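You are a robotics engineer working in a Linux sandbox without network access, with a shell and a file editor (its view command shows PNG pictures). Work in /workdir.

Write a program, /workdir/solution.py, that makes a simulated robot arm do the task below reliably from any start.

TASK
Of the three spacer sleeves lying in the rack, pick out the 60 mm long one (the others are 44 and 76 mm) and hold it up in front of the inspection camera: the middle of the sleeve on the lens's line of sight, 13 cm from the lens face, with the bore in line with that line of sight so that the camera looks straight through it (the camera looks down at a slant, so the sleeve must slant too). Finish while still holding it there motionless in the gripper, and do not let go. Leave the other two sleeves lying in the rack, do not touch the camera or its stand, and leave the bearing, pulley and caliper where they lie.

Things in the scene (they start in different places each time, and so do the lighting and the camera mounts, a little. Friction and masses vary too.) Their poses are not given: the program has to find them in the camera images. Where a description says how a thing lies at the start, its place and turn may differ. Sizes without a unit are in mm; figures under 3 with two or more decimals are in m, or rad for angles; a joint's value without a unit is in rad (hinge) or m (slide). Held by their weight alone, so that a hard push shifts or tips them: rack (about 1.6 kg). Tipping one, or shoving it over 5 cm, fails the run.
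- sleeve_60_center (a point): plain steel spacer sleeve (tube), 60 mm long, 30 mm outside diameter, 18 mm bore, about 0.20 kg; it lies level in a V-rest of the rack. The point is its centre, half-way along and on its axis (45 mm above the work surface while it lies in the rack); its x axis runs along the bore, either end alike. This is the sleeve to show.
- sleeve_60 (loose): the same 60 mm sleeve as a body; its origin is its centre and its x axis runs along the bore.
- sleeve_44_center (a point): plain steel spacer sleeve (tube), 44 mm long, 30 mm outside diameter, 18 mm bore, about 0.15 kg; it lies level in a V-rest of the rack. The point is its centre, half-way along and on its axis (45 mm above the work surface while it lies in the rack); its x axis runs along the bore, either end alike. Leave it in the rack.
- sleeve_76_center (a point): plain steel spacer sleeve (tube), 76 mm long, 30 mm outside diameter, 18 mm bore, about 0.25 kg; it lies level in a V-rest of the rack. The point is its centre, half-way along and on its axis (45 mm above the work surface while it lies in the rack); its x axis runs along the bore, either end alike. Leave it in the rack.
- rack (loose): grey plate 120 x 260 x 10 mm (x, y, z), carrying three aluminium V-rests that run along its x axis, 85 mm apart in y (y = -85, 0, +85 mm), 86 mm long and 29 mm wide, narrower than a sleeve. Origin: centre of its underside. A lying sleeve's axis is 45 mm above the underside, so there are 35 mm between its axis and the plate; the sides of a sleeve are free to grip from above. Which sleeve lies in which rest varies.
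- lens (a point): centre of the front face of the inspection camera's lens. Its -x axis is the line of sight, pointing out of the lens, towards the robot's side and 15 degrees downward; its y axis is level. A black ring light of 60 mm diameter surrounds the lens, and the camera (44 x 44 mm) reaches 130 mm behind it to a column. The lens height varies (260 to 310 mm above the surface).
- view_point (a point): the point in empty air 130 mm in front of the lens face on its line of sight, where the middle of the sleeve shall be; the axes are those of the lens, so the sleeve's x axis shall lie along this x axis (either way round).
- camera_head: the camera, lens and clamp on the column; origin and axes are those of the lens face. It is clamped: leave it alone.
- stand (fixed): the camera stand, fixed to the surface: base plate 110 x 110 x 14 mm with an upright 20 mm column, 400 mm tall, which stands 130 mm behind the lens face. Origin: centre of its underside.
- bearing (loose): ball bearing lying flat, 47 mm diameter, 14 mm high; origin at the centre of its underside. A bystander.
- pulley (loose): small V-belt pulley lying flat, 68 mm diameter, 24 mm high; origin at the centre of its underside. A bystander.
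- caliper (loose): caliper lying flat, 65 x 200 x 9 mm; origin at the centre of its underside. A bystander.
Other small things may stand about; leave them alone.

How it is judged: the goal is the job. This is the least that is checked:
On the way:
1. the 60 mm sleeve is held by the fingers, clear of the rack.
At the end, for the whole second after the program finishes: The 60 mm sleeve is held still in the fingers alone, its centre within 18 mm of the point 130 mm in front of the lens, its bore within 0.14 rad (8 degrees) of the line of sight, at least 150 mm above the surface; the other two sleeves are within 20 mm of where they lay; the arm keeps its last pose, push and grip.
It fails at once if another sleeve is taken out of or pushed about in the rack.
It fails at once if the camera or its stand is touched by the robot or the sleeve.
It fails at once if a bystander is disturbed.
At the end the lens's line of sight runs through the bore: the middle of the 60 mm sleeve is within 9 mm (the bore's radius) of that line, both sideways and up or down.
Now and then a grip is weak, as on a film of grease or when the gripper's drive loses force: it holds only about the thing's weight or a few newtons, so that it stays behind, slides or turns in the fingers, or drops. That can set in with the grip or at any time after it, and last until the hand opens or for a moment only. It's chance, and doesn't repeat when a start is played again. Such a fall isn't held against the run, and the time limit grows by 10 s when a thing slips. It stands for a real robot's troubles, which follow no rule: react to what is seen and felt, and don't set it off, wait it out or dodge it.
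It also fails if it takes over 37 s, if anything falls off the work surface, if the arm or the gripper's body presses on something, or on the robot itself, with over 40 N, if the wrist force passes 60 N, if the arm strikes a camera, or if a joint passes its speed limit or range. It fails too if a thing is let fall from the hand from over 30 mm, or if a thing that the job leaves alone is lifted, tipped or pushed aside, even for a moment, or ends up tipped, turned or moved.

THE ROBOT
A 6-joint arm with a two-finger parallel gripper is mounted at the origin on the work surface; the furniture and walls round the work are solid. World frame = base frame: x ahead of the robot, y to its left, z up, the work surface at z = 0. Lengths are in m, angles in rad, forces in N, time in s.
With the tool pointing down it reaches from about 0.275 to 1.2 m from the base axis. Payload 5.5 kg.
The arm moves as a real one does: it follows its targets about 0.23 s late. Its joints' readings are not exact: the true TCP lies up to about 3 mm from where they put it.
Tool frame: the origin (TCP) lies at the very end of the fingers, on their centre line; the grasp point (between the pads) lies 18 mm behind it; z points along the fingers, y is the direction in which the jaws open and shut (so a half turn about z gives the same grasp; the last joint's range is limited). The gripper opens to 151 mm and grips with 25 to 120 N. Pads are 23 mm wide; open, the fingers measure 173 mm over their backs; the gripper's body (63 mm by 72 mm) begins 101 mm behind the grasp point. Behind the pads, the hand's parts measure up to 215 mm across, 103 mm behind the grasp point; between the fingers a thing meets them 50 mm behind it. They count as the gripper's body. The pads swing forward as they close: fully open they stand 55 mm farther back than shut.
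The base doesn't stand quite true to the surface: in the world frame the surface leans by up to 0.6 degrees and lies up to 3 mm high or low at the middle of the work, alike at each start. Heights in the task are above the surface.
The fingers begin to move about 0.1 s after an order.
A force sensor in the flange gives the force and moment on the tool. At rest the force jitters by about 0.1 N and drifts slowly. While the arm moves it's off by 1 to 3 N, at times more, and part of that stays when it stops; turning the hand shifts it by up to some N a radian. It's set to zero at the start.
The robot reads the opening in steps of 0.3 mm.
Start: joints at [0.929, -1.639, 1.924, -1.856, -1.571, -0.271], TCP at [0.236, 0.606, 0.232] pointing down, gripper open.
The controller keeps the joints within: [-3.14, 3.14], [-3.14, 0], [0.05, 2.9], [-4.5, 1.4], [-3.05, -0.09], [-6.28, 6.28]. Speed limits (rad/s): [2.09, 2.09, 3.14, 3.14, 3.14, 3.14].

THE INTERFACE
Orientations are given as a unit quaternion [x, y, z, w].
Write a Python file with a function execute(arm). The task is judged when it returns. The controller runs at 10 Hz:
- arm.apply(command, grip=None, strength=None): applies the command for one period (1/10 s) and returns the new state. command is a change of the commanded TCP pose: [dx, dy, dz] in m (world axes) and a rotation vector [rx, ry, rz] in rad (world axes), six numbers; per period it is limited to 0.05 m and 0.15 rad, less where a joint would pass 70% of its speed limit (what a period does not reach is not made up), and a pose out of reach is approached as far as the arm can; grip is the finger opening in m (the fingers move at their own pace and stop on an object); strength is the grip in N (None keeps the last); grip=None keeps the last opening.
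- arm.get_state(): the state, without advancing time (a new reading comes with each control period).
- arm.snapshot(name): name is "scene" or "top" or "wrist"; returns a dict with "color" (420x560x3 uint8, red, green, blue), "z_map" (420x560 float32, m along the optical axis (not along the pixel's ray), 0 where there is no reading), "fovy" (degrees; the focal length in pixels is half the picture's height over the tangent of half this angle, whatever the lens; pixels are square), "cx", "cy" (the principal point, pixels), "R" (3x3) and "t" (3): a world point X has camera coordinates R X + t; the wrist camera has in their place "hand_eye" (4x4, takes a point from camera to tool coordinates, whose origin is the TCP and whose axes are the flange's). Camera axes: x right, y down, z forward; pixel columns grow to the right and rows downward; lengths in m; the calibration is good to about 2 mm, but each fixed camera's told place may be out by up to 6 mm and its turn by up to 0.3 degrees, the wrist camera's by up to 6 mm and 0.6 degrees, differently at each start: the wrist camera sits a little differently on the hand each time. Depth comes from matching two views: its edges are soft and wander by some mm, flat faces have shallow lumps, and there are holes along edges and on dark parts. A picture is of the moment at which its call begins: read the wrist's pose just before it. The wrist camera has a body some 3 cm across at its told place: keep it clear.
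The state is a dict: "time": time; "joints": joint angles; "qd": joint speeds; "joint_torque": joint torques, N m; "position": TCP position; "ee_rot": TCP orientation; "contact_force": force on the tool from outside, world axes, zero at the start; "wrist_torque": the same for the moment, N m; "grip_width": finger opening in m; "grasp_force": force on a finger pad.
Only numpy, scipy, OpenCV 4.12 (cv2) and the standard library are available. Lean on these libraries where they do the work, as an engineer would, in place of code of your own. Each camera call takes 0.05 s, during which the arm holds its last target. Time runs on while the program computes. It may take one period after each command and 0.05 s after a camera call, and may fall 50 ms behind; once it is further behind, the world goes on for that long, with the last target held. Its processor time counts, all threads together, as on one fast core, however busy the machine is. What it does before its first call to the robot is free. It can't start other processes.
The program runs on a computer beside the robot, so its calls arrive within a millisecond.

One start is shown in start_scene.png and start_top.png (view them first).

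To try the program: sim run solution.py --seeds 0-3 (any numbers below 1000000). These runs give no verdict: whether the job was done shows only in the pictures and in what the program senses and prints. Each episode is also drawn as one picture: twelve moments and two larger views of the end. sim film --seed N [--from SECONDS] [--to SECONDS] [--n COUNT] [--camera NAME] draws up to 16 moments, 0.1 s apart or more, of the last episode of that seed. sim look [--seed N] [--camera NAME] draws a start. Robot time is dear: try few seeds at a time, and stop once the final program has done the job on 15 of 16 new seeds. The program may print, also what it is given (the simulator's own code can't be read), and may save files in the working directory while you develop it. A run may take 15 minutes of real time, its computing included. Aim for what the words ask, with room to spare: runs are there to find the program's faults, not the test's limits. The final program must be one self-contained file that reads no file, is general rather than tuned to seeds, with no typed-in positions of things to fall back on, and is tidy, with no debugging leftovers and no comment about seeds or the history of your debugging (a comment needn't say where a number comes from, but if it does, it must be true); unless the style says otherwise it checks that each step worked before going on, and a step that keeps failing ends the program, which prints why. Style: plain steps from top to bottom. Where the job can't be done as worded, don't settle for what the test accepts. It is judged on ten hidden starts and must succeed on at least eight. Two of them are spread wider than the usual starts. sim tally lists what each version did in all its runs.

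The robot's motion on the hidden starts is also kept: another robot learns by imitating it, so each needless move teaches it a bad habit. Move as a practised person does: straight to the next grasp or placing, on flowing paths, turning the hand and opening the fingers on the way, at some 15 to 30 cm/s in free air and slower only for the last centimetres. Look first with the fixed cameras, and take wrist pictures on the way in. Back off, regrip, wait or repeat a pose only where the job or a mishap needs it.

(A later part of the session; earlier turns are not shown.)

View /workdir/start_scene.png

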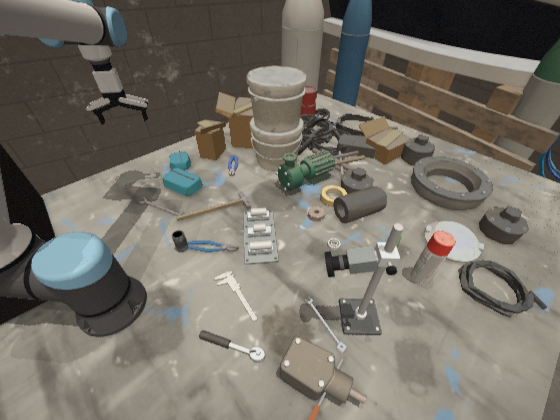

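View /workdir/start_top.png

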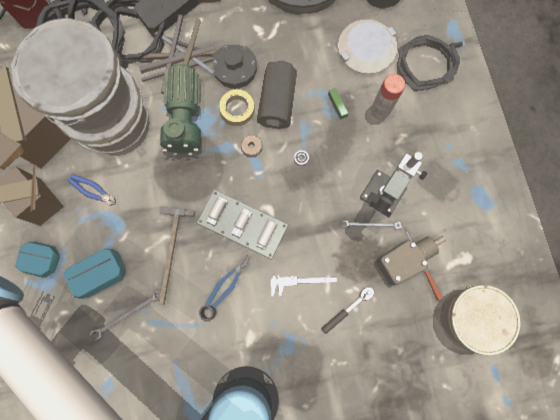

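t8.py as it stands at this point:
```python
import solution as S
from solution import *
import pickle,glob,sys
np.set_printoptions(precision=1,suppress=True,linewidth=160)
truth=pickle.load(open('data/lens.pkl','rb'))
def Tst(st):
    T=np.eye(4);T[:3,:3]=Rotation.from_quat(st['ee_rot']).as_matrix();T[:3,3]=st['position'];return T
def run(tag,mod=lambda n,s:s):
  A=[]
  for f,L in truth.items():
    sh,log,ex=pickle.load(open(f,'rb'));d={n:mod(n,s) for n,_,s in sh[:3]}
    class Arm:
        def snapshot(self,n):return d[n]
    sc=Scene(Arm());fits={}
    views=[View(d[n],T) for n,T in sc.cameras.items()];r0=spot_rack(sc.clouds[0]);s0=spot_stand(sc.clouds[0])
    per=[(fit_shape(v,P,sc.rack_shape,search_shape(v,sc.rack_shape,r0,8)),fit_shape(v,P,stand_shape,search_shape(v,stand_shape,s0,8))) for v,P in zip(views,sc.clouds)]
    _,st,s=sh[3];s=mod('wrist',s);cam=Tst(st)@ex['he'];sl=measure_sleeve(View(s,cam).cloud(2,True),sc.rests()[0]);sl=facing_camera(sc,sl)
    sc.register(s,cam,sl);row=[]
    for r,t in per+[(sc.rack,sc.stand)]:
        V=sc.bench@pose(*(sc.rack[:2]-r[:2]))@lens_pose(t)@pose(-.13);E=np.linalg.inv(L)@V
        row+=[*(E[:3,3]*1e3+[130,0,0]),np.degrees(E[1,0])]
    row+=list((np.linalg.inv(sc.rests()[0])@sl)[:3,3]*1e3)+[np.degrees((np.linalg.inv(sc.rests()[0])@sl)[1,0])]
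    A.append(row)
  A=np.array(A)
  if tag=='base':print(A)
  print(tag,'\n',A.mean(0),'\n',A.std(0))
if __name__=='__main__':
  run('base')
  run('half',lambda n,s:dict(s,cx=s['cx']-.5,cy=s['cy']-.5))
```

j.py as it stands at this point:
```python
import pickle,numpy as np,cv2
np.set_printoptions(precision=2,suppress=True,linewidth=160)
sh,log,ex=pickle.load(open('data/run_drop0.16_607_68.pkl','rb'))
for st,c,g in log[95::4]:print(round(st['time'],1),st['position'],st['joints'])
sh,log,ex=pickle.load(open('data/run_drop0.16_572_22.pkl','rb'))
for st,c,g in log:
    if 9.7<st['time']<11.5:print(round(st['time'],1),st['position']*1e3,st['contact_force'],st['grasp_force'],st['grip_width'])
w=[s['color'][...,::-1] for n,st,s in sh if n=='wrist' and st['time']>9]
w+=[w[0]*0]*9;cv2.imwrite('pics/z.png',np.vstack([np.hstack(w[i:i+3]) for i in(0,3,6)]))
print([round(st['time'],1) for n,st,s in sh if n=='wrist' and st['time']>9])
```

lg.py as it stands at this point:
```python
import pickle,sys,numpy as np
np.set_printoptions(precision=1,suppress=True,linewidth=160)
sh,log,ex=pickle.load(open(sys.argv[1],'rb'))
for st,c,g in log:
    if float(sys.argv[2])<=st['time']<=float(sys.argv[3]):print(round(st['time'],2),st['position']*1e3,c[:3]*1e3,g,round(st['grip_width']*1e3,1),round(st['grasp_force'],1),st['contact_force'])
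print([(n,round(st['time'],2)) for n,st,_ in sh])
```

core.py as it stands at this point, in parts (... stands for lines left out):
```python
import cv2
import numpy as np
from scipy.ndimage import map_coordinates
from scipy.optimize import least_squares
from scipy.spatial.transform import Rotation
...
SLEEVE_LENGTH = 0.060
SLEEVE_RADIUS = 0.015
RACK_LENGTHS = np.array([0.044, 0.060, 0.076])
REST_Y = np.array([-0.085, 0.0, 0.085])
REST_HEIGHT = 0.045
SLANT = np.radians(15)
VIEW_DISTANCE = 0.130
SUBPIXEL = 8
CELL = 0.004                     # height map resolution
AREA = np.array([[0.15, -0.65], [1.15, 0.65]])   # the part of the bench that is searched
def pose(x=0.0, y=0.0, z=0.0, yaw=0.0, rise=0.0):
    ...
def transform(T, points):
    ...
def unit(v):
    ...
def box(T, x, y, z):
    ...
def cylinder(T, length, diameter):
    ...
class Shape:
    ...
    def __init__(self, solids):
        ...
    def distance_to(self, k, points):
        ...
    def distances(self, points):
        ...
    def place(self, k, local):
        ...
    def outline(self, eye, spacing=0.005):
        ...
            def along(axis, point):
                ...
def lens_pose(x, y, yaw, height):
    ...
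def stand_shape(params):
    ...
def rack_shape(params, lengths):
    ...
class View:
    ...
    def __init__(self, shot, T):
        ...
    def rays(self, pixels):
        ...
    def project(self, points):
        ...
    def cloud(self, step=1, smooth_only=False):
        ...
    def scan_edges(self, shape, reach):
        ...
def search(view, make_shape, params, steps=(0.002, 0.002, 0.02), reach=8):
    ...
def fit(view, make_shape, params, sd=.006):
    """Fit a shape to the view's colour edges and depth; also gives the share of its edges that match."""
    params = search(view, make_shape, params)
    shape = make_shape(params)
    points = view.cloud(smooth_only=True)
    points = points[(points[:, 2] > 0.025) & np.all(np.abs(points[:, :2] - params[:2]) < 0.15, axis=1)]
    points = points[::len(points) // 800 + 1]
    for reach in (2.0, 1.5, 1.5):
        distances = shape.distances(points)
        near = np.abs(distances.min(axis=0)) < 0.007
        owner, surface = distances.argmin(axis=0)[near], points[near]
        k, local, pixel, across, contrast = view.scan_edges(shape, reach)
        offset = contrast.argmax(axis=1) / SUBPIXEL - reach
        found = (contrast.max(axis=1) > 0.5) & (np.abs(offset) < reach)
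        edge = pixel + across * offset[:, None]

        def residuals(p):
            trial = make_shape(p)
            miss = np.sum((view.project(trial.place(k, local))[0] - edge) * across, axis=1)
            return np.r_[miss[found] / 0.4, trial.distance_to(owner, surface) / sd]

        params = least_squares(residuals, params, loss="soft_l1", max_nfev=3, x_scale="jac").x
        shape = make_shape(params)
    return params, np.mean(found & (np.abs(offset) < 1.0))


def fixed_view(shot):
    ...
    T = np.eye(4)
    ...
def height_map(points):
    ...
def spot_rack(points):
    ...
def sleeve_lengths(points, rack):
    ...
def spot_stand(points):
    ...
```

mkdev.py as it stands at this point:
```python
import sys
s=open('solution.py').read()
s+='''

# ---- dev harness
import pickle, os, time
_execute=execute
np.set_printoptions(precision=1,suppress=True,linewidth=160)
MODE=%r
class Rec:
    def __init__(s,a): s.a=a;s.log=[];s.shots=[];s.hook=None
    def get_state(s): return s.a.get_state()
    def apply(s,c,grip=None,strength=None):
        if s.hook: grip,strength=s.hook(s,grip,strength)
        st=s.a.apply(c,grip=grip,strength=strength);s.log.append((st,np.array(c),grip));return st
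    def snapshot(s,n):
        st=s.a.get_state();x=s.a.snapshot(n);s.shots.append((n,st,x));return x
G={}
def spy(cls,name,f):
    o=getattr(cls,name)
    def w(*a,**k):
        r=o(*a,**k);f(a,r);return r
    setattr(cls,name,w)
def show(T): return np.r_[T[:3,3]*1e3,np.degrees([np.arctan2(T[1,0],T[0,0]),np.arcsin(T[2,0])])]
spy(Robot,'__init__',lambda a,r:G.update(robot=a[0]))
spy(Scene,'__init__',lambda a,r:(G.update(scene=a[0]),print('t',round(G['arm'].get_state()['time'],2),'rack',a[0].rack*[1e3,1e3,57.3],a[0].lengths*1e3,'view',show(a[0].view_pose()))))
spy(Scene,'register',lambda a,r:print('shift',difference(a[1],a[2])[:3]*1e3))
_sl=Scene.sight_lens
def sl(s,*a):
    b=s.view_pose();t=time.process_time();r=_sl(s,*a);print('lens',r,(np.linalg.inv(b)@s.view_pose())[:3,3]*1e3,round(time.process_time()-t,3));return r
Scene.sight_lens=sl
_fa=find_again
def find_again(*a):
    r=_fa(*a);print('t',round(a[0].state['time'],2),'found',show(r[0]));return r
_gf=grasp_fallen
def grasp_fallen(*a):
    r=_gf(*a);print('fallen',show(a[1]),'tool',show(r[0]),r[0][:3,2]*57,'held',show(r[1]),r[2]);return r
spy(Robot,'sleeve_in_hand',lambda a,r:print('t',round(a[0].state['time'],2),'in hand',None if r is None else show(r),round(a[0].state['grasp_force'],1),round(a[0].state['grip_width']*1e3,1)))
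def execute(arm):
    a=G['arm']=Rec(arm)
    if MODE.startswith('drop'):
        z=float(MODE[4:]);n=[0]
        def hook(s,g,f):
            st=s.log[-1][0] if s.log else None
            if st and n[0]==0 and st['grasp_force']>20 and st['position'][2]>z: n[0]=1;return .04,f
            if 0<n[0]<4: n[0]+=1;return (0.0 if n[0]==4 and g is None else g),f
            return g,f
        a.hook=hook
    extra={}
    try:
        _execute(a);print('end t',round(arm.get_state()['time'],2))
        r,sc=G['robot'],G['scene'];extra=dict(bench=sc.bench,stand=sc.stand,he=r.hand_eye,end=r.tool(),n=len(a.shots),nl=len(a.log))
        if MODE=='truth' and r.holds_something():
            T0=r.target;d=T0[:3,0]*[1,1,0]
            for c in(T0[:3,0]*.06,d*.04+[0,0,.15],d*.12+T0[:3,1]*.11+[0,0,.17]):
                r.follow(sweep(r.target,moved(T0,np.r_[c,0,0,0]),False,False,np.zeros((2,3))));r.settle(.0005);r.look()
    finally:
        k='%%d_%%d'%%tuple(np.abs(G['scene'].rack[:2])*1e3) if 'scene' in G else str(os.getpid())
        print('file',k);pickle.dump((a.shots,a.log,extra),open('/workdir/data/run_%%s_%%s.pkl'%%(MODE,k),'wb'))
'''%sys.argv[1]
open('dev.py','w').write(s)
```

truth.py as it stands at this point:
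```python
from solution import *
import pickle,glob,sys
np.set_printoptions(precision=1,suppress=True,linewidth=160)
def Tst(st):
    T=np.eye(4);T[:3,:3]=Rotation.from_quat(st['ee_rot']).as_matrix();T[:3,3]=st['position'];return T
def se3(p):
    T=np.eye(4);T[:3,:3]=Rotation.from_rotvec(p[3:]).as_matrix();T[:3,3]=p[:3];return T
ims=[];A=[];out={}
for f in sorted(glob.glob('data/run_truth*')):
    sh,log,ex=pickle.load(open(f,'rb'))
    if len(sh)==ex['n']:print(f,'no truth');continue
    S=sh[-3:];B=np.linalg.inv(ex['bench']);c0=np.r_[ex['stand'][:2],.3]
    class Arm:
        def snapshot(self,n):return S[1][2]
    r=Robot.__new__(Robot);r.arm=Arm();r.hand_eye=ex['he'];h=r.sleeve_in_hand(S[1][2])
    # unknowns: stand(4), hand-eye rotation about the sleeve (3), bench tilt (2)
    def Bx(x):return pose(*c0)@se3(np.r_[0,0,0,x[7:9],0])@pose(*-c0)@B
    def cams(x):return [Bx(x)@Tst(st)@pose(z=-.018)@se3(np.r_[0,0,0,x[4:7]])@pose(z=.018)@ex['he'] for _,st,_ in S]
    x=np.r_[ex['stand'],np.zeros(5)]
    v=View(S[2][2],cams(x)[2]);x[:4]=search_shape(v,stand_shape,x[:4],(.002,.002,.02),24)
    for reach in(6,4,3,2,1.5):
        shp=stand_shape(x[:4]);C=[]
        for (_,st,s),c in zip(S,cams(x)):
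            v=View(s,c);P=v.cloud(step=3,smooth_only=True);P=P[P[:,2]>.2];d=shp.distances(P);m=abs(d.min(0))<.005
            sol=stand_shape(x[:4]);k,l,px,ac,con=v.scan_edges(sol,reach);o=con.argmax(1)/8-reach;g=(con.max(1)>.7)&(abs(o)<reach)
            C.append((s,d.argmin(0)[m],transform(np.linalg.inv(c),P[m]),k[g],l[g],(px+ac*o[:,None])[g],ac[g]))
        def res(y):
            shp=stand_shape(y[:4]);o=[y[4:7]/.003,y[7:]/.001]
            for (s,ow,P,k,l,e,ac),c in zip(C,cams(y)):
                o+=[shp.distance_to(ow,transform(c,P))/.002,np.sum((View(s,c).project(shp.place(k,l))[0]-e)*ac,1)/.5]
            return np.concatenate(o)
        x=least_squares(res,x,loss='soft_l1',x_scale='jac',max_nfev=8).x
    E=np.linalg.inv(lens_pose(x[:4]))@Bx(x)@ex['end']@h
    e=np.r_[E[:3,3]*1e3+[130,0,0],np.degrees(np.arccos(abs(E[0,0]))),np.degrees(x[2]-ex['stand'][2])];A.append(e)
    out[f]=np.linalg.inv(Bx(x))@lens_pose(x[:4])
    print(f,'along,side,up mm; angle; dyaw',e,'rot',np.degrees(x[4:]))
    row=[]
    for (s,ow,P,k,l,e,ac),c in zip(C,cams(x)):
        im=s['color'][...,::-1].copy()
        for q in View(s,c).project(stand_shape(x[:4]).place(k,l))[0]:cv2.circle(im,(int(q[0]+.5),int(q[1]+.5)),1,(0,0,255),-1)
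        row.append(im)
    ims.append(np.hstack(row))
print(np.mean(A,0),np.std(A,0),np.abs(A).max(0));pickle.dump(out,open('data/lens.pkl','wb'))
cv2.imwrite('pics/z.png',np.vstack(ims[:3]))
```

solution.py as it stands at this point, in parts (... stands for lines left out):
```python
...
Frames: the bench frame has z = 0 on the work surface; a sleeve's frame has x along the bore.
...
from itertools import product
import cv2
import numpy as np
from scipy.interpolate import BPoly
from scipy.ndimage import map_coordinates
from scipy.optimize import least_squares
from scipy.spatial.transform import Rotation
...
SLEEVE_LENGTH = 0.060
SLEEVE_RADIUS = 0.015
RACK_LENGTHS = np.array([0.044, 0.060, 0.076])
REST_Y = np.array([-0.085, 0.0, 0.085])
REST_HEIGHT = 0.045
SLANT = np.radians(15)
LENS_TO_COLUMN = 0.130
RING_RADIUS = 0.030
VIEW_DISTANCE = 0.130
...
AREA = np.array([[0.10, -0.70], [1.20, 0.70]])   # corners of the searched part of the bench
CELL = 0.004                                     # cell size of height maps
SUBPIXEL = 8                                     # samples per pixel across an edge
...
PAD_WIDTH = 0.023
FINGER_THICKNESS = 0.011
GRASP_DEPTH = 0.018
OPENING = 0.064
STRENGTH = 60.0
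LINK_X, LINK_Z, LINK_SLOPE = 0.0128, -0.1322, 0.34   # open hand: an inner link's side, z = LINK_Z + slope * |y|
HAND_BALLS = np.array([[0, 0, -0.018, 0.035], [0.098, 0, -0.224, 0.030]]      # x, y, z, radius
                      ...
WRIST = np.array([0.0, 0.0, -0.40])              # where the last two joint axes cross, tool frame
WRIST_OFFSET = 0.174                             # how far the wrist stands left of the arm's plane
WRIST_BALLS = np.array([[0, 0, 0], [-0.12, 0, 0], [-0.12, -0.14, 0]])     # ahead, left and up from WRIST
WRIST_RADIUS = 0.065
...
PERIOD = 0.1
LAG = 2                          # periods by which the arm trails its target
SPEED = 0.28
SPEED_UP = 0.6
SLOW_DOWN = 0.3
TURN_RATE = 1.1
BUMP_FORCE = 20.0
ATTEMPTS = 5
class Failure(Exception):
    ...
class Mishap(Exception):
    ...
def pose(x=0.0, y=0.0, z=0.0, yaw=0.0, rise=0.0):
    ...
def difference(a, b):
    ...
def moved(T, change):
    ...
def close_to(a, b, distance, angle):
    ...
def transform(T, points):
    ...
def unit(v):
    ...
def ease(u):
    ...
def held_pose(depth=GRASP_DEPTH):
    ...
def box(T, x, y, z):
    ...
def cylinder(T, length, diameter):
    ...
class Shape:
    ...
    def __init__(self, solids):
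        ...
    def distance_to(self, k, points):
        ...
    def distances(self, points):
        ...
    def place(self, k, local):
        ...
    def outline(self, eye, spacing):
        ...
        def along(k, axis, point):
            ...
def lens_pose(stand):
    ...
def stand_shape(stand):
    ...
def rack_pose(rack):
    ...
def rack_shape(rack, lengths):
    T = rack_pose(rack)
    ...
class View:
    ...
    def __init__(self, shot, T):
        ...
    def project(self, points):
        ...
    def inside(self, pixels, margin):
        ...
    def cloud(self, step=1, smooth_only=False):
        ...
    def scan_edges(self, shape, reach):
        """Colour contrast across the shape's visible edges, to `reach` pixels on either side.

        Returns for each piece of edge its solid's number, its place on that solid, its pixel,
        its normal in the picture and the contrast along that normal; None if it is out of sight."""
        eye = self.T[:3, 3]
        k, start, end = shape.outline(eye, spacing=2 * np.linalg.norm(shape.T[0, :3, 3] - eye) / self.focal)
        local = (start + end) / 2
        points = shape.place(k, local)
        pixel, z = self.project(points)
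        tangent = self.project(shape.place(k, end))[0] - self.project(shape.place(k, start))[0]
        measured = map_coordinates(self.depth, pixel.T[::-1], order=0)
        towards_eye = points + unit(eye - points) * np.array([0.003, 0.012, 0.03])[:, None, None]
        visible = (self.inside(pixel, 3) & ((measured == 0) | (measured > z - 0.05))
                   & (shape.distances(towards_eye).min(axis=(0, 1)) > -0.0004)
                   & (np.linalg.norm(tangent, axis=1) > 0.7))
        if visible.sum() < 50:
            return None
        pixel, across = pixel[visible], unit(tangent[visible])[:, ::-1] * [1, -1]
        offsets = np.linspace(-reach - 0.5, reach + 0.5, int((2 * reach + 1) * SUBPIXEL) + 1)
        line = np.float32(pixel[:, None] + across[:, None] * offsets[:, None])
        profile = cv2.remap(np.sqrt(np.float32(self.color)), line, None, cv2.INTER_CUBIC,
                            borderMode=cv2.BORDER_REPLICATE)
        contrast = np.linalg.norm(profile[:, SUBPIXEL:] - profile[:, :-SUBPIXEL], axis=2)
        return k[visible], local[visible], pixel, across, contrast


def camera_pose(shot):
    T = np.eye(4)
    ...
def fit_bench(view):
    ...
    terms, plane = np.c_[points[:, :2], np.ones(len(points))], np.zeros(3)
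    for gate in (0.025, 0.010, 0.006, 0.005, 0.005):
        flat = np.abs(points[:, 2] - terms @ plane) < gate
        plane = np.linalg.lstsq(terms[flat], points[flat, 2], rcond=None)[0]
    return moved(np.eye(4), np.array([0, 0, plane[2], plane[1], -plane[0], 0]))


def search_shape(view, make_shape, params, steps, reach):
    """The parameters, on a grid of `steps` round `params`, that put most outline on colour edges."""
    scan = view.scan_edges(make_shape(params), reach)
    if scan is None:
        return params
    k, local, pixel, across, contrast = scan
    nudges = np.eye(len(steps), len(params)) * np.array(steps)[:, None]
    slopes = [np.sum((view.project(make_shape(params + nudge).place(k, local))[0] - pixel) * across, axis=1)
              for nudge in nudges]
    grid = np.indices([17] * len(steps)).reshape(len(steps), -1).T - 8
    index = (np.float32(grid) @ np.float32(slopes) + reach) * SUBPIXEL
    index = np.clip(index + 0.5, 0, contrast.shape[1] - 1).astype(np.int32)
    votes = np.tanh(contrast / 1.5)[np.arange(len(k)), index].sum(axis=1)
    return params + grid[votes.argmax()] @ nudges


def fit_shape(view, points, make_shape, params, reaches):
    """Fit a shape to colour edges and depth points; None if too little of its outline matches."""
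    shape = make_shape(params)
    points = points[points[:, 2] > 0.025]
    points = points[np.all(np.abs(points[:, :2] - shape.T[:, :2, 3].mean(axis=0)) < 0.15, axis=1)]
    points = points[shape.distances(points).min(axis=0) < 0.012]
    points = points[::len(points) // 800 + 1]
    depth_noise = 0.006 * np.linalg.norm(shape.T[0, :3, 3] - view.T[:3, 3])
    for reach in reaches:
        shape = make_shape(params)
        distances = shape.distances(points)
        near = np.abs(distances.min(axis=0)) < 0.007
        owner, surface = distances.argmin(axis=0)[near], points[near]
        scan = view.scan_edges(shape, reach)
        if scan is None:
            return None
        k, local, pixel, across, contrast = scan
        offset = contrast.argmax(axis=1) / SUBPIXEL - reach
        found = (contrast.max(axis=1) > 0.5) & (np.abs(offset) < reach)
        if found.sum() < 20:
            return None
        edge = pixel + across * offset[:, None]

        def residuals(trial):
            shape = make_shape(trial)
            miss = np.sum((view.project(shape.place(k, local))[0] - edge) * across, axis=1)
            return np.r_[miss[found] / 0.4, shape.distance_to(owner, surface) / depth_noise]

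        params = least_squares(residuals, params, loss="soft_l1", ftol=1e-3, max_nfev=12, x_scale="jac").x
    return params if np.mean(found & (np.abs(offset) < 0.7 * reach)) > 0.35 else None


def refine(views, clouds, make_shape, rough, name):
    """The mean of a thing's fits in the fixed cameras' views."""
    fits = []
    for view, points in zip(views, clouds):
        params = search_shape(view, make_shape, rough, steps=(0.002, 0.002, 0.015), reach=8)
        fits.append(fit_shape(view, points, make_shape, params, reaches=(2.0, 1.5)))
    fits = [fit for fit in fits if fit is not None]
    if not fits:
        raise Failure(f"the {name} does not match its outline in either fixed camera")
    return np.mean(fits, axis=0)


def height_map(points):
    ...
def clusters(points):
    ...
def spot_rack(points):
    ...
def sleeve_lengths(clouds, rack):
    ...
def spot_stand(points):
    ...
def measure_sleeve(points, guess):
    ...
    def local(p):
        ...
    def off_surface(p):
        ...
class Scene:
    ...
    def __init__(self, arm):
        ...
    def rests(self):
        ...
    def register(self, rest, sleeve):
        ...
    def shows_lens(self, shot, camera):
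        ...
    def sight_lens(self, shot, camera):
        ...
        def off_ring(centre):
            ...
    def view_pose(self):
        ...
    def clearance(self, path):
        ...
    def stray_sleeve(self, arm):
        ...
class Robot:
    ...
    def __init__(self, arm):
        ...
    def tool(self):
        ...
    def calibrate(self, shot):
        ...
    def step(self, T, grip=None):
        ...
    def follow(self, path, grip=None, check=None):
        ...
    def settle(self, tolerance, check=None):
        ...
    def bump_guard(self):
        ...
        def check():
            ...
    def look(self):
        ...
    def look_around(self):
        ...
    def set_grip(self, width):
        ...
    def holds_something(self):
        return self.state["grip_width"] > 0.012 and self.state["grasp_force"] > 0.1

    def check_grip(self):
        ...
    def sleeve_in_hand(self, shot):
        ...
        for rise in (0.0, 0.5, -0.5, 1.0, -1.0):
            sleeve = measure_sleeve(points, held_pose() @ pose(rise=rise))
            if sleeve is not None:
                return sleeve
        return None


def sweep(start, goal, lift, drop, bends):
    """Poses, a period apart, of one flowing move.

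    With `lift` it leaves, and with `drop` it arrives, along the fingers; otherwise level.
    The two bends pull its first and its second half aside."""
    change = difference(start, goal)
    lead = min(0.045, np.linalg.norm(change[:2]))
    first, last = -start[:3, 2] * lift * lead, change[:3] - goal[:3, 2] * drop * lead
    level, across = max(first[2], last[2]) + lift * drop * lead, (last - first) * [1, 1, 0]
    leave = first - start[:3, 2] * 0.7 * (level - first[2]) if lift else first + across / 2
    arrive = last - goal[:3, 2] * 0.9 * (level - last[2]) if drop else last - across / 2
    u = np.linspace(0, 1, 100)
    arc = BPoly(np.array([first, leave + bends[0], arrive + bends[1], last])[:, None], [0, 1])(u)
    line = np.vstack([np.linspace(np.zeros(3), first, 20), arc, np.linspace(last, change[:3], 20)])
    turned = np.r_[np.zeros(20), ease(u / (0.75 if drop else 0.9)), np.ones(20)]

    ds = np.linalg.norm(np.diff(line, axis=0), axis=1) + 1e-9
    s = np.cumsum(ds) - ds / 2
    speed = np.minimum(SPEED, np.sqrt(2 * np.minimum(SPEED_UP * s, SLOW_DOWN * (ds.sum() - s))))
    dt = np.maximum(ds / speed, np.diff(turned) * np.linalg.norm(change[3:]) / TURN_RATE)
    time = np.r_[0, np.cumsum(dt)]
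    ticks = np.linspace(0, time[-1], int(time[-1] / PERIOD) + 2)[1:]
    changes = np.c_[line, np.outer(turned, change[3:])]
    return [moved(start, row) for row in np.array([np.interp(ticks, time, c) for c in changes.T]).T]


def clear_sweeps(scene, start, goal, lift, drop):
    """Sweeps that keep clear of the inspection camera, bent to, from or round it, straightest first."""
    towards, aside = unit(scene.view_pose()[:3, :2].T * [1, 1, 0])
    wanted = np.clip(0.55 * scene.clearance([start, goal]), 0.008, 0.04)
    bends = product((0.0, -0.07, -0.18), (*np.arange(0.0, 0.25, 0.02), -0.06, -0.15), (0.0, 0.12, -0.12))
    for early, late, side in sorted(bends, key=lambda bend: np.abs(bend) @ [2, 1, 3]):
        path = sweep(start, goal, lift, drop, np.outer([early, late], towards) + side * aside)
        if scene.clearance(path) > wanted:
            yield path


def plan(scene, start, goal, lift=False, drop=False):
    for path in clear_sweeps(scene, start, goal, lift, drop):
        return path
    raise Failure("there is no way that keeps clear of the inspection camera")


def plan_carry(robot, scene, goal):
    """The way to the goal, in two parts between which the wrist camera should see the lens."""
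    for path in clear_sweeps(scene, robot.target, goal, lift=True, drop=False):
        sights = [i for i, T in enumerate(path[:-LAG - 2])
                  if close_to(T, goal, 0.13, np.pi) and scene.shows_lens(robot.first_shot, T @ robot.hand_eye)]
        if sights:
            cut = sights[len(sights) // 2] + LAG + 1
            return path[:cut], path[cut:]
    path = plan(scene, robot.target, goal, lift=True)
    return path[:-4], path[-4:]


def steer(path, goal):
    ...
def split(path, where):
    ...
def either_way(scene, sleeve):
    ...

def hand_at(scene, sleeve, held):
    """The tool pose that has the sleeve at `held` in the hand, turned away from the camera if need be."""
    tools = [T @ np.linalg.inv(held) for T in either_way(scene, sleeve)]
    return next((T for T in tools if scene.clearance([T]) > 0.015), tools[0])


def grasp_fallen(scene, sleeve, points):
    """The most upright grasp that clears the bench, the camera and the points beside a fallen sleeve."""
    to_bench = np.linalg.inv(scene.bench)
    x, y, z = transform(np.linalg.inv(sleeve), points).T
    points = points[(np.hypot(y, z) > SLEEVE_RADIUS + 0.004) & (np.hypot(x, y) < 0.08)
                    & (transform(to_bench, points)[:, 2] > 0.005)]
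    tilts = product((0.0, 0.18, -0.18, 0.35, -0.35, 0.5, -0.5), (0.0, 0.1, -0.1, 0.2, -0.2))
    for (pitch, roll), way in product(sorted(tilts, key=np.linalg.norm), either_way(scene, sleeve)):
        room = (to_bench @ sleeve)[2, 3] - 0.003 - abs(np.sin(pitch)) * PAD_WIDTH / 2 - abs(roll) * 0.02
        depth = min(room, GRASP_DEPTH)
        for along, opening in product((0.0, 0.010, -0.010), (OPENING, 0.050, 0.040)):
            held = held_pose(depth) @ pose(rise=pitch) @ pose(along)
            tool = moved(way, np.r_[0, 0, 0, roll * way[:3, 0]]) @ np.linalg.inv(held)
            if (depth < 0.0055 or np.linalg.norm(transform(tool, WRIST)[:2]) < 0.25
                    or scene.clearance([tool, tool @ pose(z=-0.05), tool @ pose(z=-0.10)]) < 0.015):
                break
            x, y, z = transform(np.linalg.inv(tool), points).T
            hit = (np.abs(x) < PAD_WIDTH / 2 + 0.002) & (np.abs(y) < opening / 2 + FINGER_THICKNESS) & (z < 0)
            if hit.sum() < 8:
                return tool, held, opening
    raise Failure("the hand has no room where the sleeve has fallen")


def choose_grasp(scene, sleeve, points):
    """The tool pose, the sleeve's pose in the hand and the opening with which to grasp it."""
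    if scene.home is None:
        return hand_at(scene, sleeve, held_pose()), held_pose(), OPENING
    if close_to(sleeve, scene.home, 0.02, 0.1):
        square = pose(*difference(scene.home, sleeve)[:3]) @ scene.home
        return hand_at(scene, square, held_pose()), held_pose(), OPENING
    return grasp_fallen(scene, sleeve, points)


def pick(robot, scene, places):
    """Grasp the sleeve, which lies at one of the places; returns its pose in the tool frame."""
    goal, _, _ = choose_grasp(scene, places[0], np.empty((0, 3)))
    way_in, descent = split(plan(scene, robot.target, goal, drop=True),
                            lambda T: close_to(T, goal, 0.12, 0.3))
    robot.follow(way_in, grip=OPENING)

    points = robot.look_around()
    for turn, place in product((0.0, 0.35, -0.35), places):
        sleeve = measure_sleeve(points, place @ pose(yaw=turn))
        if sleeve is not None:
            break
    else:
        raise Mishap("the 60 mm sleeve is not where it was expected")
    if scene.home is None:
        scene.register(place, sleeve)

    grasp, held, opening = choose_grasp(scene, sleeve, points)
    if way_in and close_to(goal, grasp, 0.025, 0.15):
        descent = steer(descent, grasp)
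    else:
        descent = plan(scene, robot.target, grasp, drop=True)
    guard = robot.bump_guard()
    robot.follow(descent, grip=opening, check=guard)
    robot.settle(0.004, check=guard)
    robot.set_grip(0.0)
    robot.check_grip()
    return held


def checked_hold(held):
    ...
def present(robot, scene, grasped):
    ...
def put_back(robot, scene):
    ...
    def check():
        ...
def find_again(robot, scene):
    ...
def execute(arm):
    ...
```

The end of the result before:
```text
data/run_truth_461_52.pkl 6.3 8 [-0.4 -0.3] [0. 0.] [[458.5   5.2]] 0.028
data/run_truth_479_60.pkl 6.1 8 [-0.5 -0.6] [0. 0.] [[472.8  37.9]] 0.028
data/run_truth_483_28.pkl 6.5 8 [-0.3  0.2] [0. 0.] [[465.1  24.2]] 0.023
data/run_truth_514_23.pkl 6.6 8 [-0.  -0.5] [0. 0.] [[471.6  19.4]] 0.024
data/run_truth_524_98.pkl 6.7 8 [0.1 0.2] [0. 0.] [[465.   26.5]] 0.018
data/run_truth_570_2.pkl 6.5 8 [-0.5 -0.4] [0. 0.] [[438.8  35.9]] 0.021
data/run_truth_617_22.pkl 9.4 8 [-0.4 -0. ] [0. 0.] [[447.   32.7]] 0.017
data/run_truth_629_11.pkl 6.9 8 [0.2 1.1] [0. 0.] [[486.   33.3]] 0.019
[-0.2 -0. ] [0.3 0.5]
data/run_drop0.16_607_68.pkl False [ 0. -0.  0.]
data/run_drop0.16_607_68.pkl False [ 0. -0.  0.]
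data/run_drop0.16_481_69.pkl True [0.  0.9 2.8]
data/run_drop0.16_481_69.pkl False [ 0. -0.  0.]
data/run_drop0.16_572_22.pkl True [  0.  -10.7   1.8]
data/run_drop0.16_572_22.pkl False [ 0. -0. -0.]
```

```bash
cd /workdir; python3 - <<'E'
s=open('solution.py').read()
def R(a,b,n=1):
    global s
    assert s.count(a)==n,(a,s.count(a))
    s=s.replace(a,b)
def B(a,b,new):
    global s
    i=s.index(a);j=s.index(b,i);s=s[:i]+new+s[j:]
R('''        return self.state["grip_width"] > 0.012 and''','''        return 0.012 < self.state["grip_width"] < 0.036 and''')
B("def sweep(","    lead = min",'''def sweep(robot, goal, lift, drop, bends):
    """Poses, a period apart, of one flowing move from the robot's target to the goal.

    With `lift` it leaves, and with `drop` it arrives, along the fingers; otherwise level.
    The two bends pull its first and its second half aside."""
    start = robot.target
    change = difference(start, goal)
    angle = np.linalg.norm(change[3:])
    if angle > np.pi / 2 and abs(robot.state["joints"][5] - change[5]) > 1.4 * np.pi:
        change[3:] *= 1 - 2 * np.pi / angle      # turn the other way, so as not to wind up the last joint
''')
R("def clear_sweeps(scene, start, goal, lift, drop):","def clear_sweeps(robot, scene, goal, lift, drop):")
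R("scene.clearance([start, goal])","scene.clearance([robot.target, goal])")
R("sweep(start, goal, lift, drop, np","sweep(robot, goal, lift, drop, np")
R("def plan(scene, start, goal,","def plan(robot, scene, goal,")
R("clear_sweeps(scene, start, goal, lift, drop)","clear_sweeps(robot, scene, goal, lift, drop)")
R("clear_sweeps(scene, robot.target,","clear_sweeps(robot, scene,")
s=s.replace("plan(scene, robot.target,","plan(robot, scene,")
B("def grasp_fallen","def choose_grasp",'''def in_the_way(tool, opening, points):
    """How many of the points the fingers, their links and the gripper's body would run into."""
    x, y, z = transform(np.linalg.inv(tool), points).T
    x, y = np.abs(x), np.abs(y) - opening / 2
    return np.sum((z < 0.0) & (x < PAD_WIDTH / 2 + 0.002) & (y < FINGER_THICKNESS + 0.001)
                  | (z < -0.04) & (x < 0.03) & (y < 0.045)
                  | (z < -0.11) & (x < 0.05) & (y < 0.045))


def grasp_fallen(scene, sleeve, points):
    """The plainest grasp that clears the bench, the camera and the points beside a fallen sleeve."""
    to_bench, ways = np.linalg.inv(scene.bench), either_way(scene, sleeve)
    x, y, z = transform(np.linalg.inv(sleeve), points).T
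    on_sleeve = (np.abs(x) < 0.6 * SLEEVE_LENGTH) & (np.hypot(y, z) < SLEEVE_RADIUS + 0.004)
    points = points[~on_sleeve & (np.hypot(x, y) < 0.15) & (transform(to_bench, points)[:, 2] > 0.005)]
    options = product((0.0, 0.18, -0.18, 0.35, -0.35, 0.5, -0.5), (0.0, 0.1, -0.1, 0.2, -0.2), (0, 1))
    for pitch, roll, way in sorted(options, key=lambda option: np.abs(option) @ [1, 1, 0.25]):
        corner = abs(np.sin(pitch)) * PAD_WIDTH / 2 + abs(roll) * 0.02      # how far a fingertip dips
        depth = min((to_bench @ sleeve)[2, 3] - corner - 0.003, GRASP_DEPTH)
        rolled = moved(ways[way], np.r_[0, 0, 0, roll * sleeve[:3, 0]])
        for along in (0.0, 0.010, -0.010):
            held = held_pose(depth) @ pose(rise=pitch) @ pose(along)
            tool = rolled @ np.linalg.inv(held)
            if (depth < 0.0055 or np.linalg.norm(transform(tool, WRIST)[:2]) < 0.25
                    or scene.clearance([tool @ pose(z=-back) for back in (0, 0.05, 0.10)]) < 0.015):
                continue
            for opening in (OPENING, 0.050, 0.040):
                if in_the_way(tool, opening, points) < 8:
                    return tool, held, opening
    raise Failure("the hand has no room where the sleeve has fallen")


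''')
# fixed-camera fitting is now the only user of the outline fit
B("def search_shape","def fit_shape",'''def search_shape(view, make_shape, params, reach=8):
    """The x, y and yaw, on a grid round `params`, that put most of the outline on colour edges."""
    k, local, pixel, across, contrast = view.scan_edges(make_shape(params), reach)
    nudges = np.eye(3, len(params)) * [[0.002], [0.002], [0.015]]
    slopes = [np.sum((view.project(make_shape(params + nudge).place(k, local))[0] - pixel) * across, axis=1)
              for nudge in nudges]
    grid = np.indices((17, 17, 17)).reshape(3, -1).T - 8
    index = (np.float32(grid) @ np.float32(slopes) + reach) * SUBPIXEL
    index = np.clip(index + 0.5, 0, contrast.shape[1] - 1).astype(np.int32)
    votes = np.tanh(contrast / 1.5)[np.arange(len(k)), index].sum(axis=1)
    return params + grid[votes.argmax()] @ nudges


''')
R("def fit_shape(view, points, make_shape, params, reaches):","def fit_shape(view, points, make_shape, params):")
R("    for reach in reaches:","    for reach in (2.0, 1.5):")
R('''        scan = view.scan_edges(shape, reach)
        if scan is None:
            return None
        k, local, pixel, across, contrast = scan
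''','''        k, local, pixel, across, contrast = view.scan_edges(shape, reach)
''')
R('''        if visible.sum() < 50:
            return None
''','''        if not visible.any():
            raise Failure("a fixed camera cannot see the rack or the stand")
''')
R("; None if it is out of sight.",".")
B("    fits = []\n","    fits = [fit for",'''    fits = [fit_shape(view, points, make_shape, search_shape(view, make_shape, rough))
            for view, points in zip(views, clouds)]
''')
open('solution.py','w').write(s)
m=open('mkdev.py').read().replace("sweep(r.target,","sweep(r,");open('mkdev.py','w').write(m)
t=open('truth.py').read().replace("x[:4]=search_shape(v,stand_shape,x[:4],(.002,.002,.02),24)","x[:4]=search_shape(v,stand_shape,x[:4],24)");open('truth.py','w').write(t)
E
mv data/run_* old/; python3 mkdev.py drop0.14; sim run dev.py --seeds 19,20,22,23 || sim run dev.py --seeds 19-22
```

```text
seed 19: ran (8.17 s, 0.22 s of it while the program computed)
  peaks (forces smoothed over 0.04 s; joint_speed as a share of its limit): {'wrist_N': 7.88, 'joint_speed': 0.25}
  printed:
    t 0.37 rack [572.8 -22.8 -18.9] [44. 76. 60.] view [ 467.8 -152.9  226.1  -33.7   14.7]
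    shift [-1.8 -7.2  3.6]
    t 5.02 in hand [  1.1  -0.2 -18.2   0.4  -0.2] 60.7 26.8
    Mishap: the sleeve is not between the pads.
    t 6.07 found [598.8  50.3  44.5 -18.9  -0.3]
    Stopped: the hand has no room where the sleeve has fallen.
    end t 6.87
    file 572_22
seed 20: ran (14.62 s, 0.42 s of it while the program computed)
  peaks (forces smoothed over 0.04 s; joint_speed as a share of its limit): {'wrist_N': 12.71, 'joint_speed': 0.28}
  printed:
    t 0.57 rack [607.2 -68.   -3.2] [76. 44. 60.] view [ 428.7 -223.7  261.2  -23.9   14.8]
    shift [-4.5  6.4 -5. ]
    t 5.32 in hand [  3.3   0.1 -18.3   0.2   0.5] 60.6 26.8
    Mishap: the sleeve is not between the pads.
    t 7.62 found [ 368.5  -32.4   15.4 -172.4    0.2]
    fallen [ 368.5  -32.4   15.4 -172.4    0.2] tool [368.5 -32.4   3.1   7.6  -0.2] [ -0.2  -0.  -57. ] held [  0.    0.  -12.3   0.    0. ] 0.064
    fallen [ 368.6  -26.8   15.3 -171.6    0.5] tool [370.3 -26.5   5.3   8.4   9.8] [  9.6   1.4 -56.2] held [  0.    0.  -10.2   0.   10.3] 0.064
    t 11.17 in hand [ 1.   0.1 -8.6 -0.7 10.4] 61.2 25.6
    t 12.52 in hand [ 0.8 -0.  -8.6 -0.5 10.3] 61.2 25.6
    lens False [ 0. -0.  0.] 0.047
    The wrist camera missed the lens: going by the fixed cameras.
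    t 13.27 in hand [ 0.7 -0.1 -8.5 -0.5 10.3] 61.2 25.6
    The 60 mm sleeve is held on the line of sight.
    end t 13.32
    file 607_68
seed 22: ran (19.97 s, 0.33 s of it while the program computed)
  peaks (forces smoothed over 0.04 s; joint_speed as a share of its limit): {'wrist_N': 16.05, 'joint_speed': 0.43}
  printed:
    t 0.42 rack [565.   18.1 -11.9] [60. 44. 76.] view [ 409.4 -151.5  227.6  -30.4   14.7]
    shift [1.9 3.  1.1]
    t 5.37 in hand [  1.1   0.1 -17.6  -0.5  -0.1] 60.7 26.8
    Mishap: the sleeve is not between the pads.
    t 8.87 found [ 422.2 -205.8   14.9  142.7    0.3]
    fallen [ 422.2 -205.8   14.9  142.7    0.3] tool [ 422.8 -205.     4.9  -37.3   -0.3] [  3.2   4.7 -56.7] held [  0.    0.  -10.1   0.    0. ] 0.064
    fallen [ 427.  -205.8   14.5  144.6    0.8] tool [ 429.1 -207.3    7.2  -35.4   19.2] [ 15.3 -10.9 -53.8] held [ 0.   0.  -7.7  0.  20.1] 0.064
    Mishap: the sleeve sits badly in the fingers.
    t 11.62 in hand [-1.3 -0.2 -7.2 -0.3 19.3] 61.7 25.6
    While putting it back: the sleeve has dropped.
    t 14.32 found [ 422.5 -205.8   15.5  147.2    0.3]
    fallen [ 422.5 -205.8   15.5  147.2    0.3] tool [ 423.  -204.9    4.9  -32.8   -0.3] [  2.8   5.  -56.7] held [  0.    0.  -10.6   0.    0. ] 0.064
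    fallen [ 425.7 -204.9   13.8  144.8    0.2] tool [ 434.4 -209.9    4.8  -35.2   -0.2] [  3.1   4.7 -56.7] held [-10.   0.  -9.   0.   0.] 0.064
    t 16.97 in hand [-7.9  0.  -9.3 -0.5  0.1] 61.1 25.9
    t 17.72 in hand [-7.5  0.  -9.4 -0.5  0. ] 61.1 25.9
    lens True [-0.  -0.5  1.4] 0.032
    t 18.57 in hand [-7.5 -0.  -9.3 -0.2 -0.2] 61.1 25.9
    The 60 mm sleeve is held on the line of sight.
    end t 18.62
    file 564_18
seed 23: ran (13.0 s, 0.4 s of it while the program computed)
  peaks (forces smoothed over 0.04 s; joint_speed as a share of its limit): {'wrist_N': 17.18, 'joint_speed': 0.35}
  printed:
    t 0.43 rack [567.1  50.5 -28. ] [60. 76. 44.] view [478.5 -79.1 259.1 -34.5  14.8]
    shift [-3.5  1.7 -2.7]
    t 5.18 in hand [  2.3   0.1 -19.6   0.2   1.1] 61.5 26.8
    Mishap: the sleeve is not between the pads.
    t 8.38 found [ 444.5 -268.5   13.3  157.7    0.2]
    fallen [ 444.5 -268.5   13.3  157.7    0.2] tool [ 444.5 -268.5    1.   -22.3   -0.2] [ -0.1   0.2 -57. ] held [  0.    0.  -12.3   0.    0. ] 0.064
    fallen [ 448.  -265.9   14.   151.3    1. ] tool [ 436.3 -259.5    5.7  -28.7  -21.1] [-17.9   9.9 -53.2] held [  9.4   0.  -12.5   0.  -20.1] 0.064
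    Mishap: the sleeve sits badly in the fingers.
    t 11.53 in hand [ 12.1   0.1 -14.6  -0.9 -19.8] 59.9 26.2
    Stopped: there is no way that keeps clear of the inspection camera.
    end t 11.7
    file 567_50
seed 19 drawn, picture: /workdir/pics/film_49_19.png
seed 20 drawn, picture: /workdir/pics/film_49_20.png
seed 22 drawn, picture: /workdir/pics/film_49_22.png
seed 23 drawn, picture: /workdir/pics/film_49_23.png
4 run
```

```bash
cd /workdir; cat > j.py <<'E'
from t8 import *
rows=[]
for f,ts in(('572_22',(6.0,6.8)),('607_68',(8,12.4)),('564_18',(9.2,11.6)),('567_50',(8.6,11.5))):
    sh,log,ex=pickle.load(open(f'data/run_drop0.14_{f}.pkl','rb'));row=[]
    for t in ts:
        n,st,s=[x for x in sh if x[0]=='wrist' and x[1]['time']>=t][0];row.append(s['color'][...,::-1])
    rows.append(np.vstack(row))
cv2.imwrite('pics/z.png',np.hstack(rows))
E
python3 j.py; python3 lg.py data/run_drop0.14_564_18.pkl 11.1 12.6
```

View /workdir/pics/z.png

```text
11.12 [ 428.5 -206.9    9.4] [0. 0. 0.] None 64.0 0.0 [ 1.6  3.7 -0.2]
11.22 [ 428.8 -207.1    8.2] [0. 0. 0.] 0.0 64.0 0.0 [ 1.4  3.4 -0.2]
11.32 [ 429.  -207.2    7.6] [0. 0. 0.] 0.0 49.8 0.0 [ 1.3  3.8 -0.3]
11.42 [ 429.  -207.3    7.4] [0. 0. 0.] 0.0 33.8 0.0 [ 1.5  3.6 -0.3]
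11.52 [ 429.6 -207.9    8. ] [0. 0. 0.] 0.0 25.6 61.6 [0.4 5.3 9.4]
11.62 [ 429.7 -208.     8. ] [0. 0. 0.] 0.0 25.6 61.7 [ 0.1  5.5 10.1]
11.77 [ 429.1 -207.4    7.6] [-1.2  0.9  4.3] None 29.1 9.9 [ 2.2  3.3 -1.7]
11.87 [ 428.4 -206.8    9.2] [-2.6  1.9  9.2] None 29.4 8.4 [ 1.8  2.7 -1.5]
11.97 [ 427.  -205.8   14.1] [-4.1  2.9 14.4] None 29.4 4.9 [ 1.7  3.3 -1. ]
12.07 [ 424.7 -204.3   23.4] [-5.1  4.3 19.6] None 22.7 6.6 [1.4 3.2 4.6]
12.17 [ 421.9 -201.3   37. ] [ 5.1 14.6 19.9] None 0.6 0.0 [ 1.7  3.5 -1.4]
12.27 [ 421.3 -194.8   52.5] [0. 0. 0.] 0.064 0.0 0.0 [ 1.7  3.  -0.6]
12.37 [ 421.5 -189.4   63.8] [0. 0. 0.] 0.064 14.3 0.0 [ 1.4  3.5 -0. ]
12.47 [ 421.4 -186.    69.5] [0. 0. 0.] 0.064 30.3 0.0 [0.6 3.6 0.1]
12.57 [ 421.3 -184.3   72.3] [0. 0. 0.] 0.064 46.3 0.0 [1.3 3.4 0.3]
[('wrist', 0.0), ('top', 0.05), ('scene', 0.1), ('wrist', 3.12), ('wrist', 5.37), ('wrist', 6.42), ('top', 6.47), ('scene', 6.52), ('top', 6.77), ('scene', 6.82), ('top', 7.07), ('scene', 7.12), ('top', 7.37), ('scene', 7.42), ('top', 7.67), ('scene', 7.72), ('top', 7.97), ('scene', 8.02), ('top', 8.27), ('scene', 8.32), ('top', 8.57), ('scene', 8.62), ('top', 8.87), ('scene', 8.92), ('wrist', 9.67), ('wrist', 11.62), ('wrist', 12.87), ('top', 13.72), ('scene', 13.77), ('top', 14.02), ('scene', 14.07), ('top', 14.32), ('scene', 14.37), ('wrist', 14.62), ('wrist', 16.97), ('wrist', 17.72), ('wrist', 18.57)]
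```

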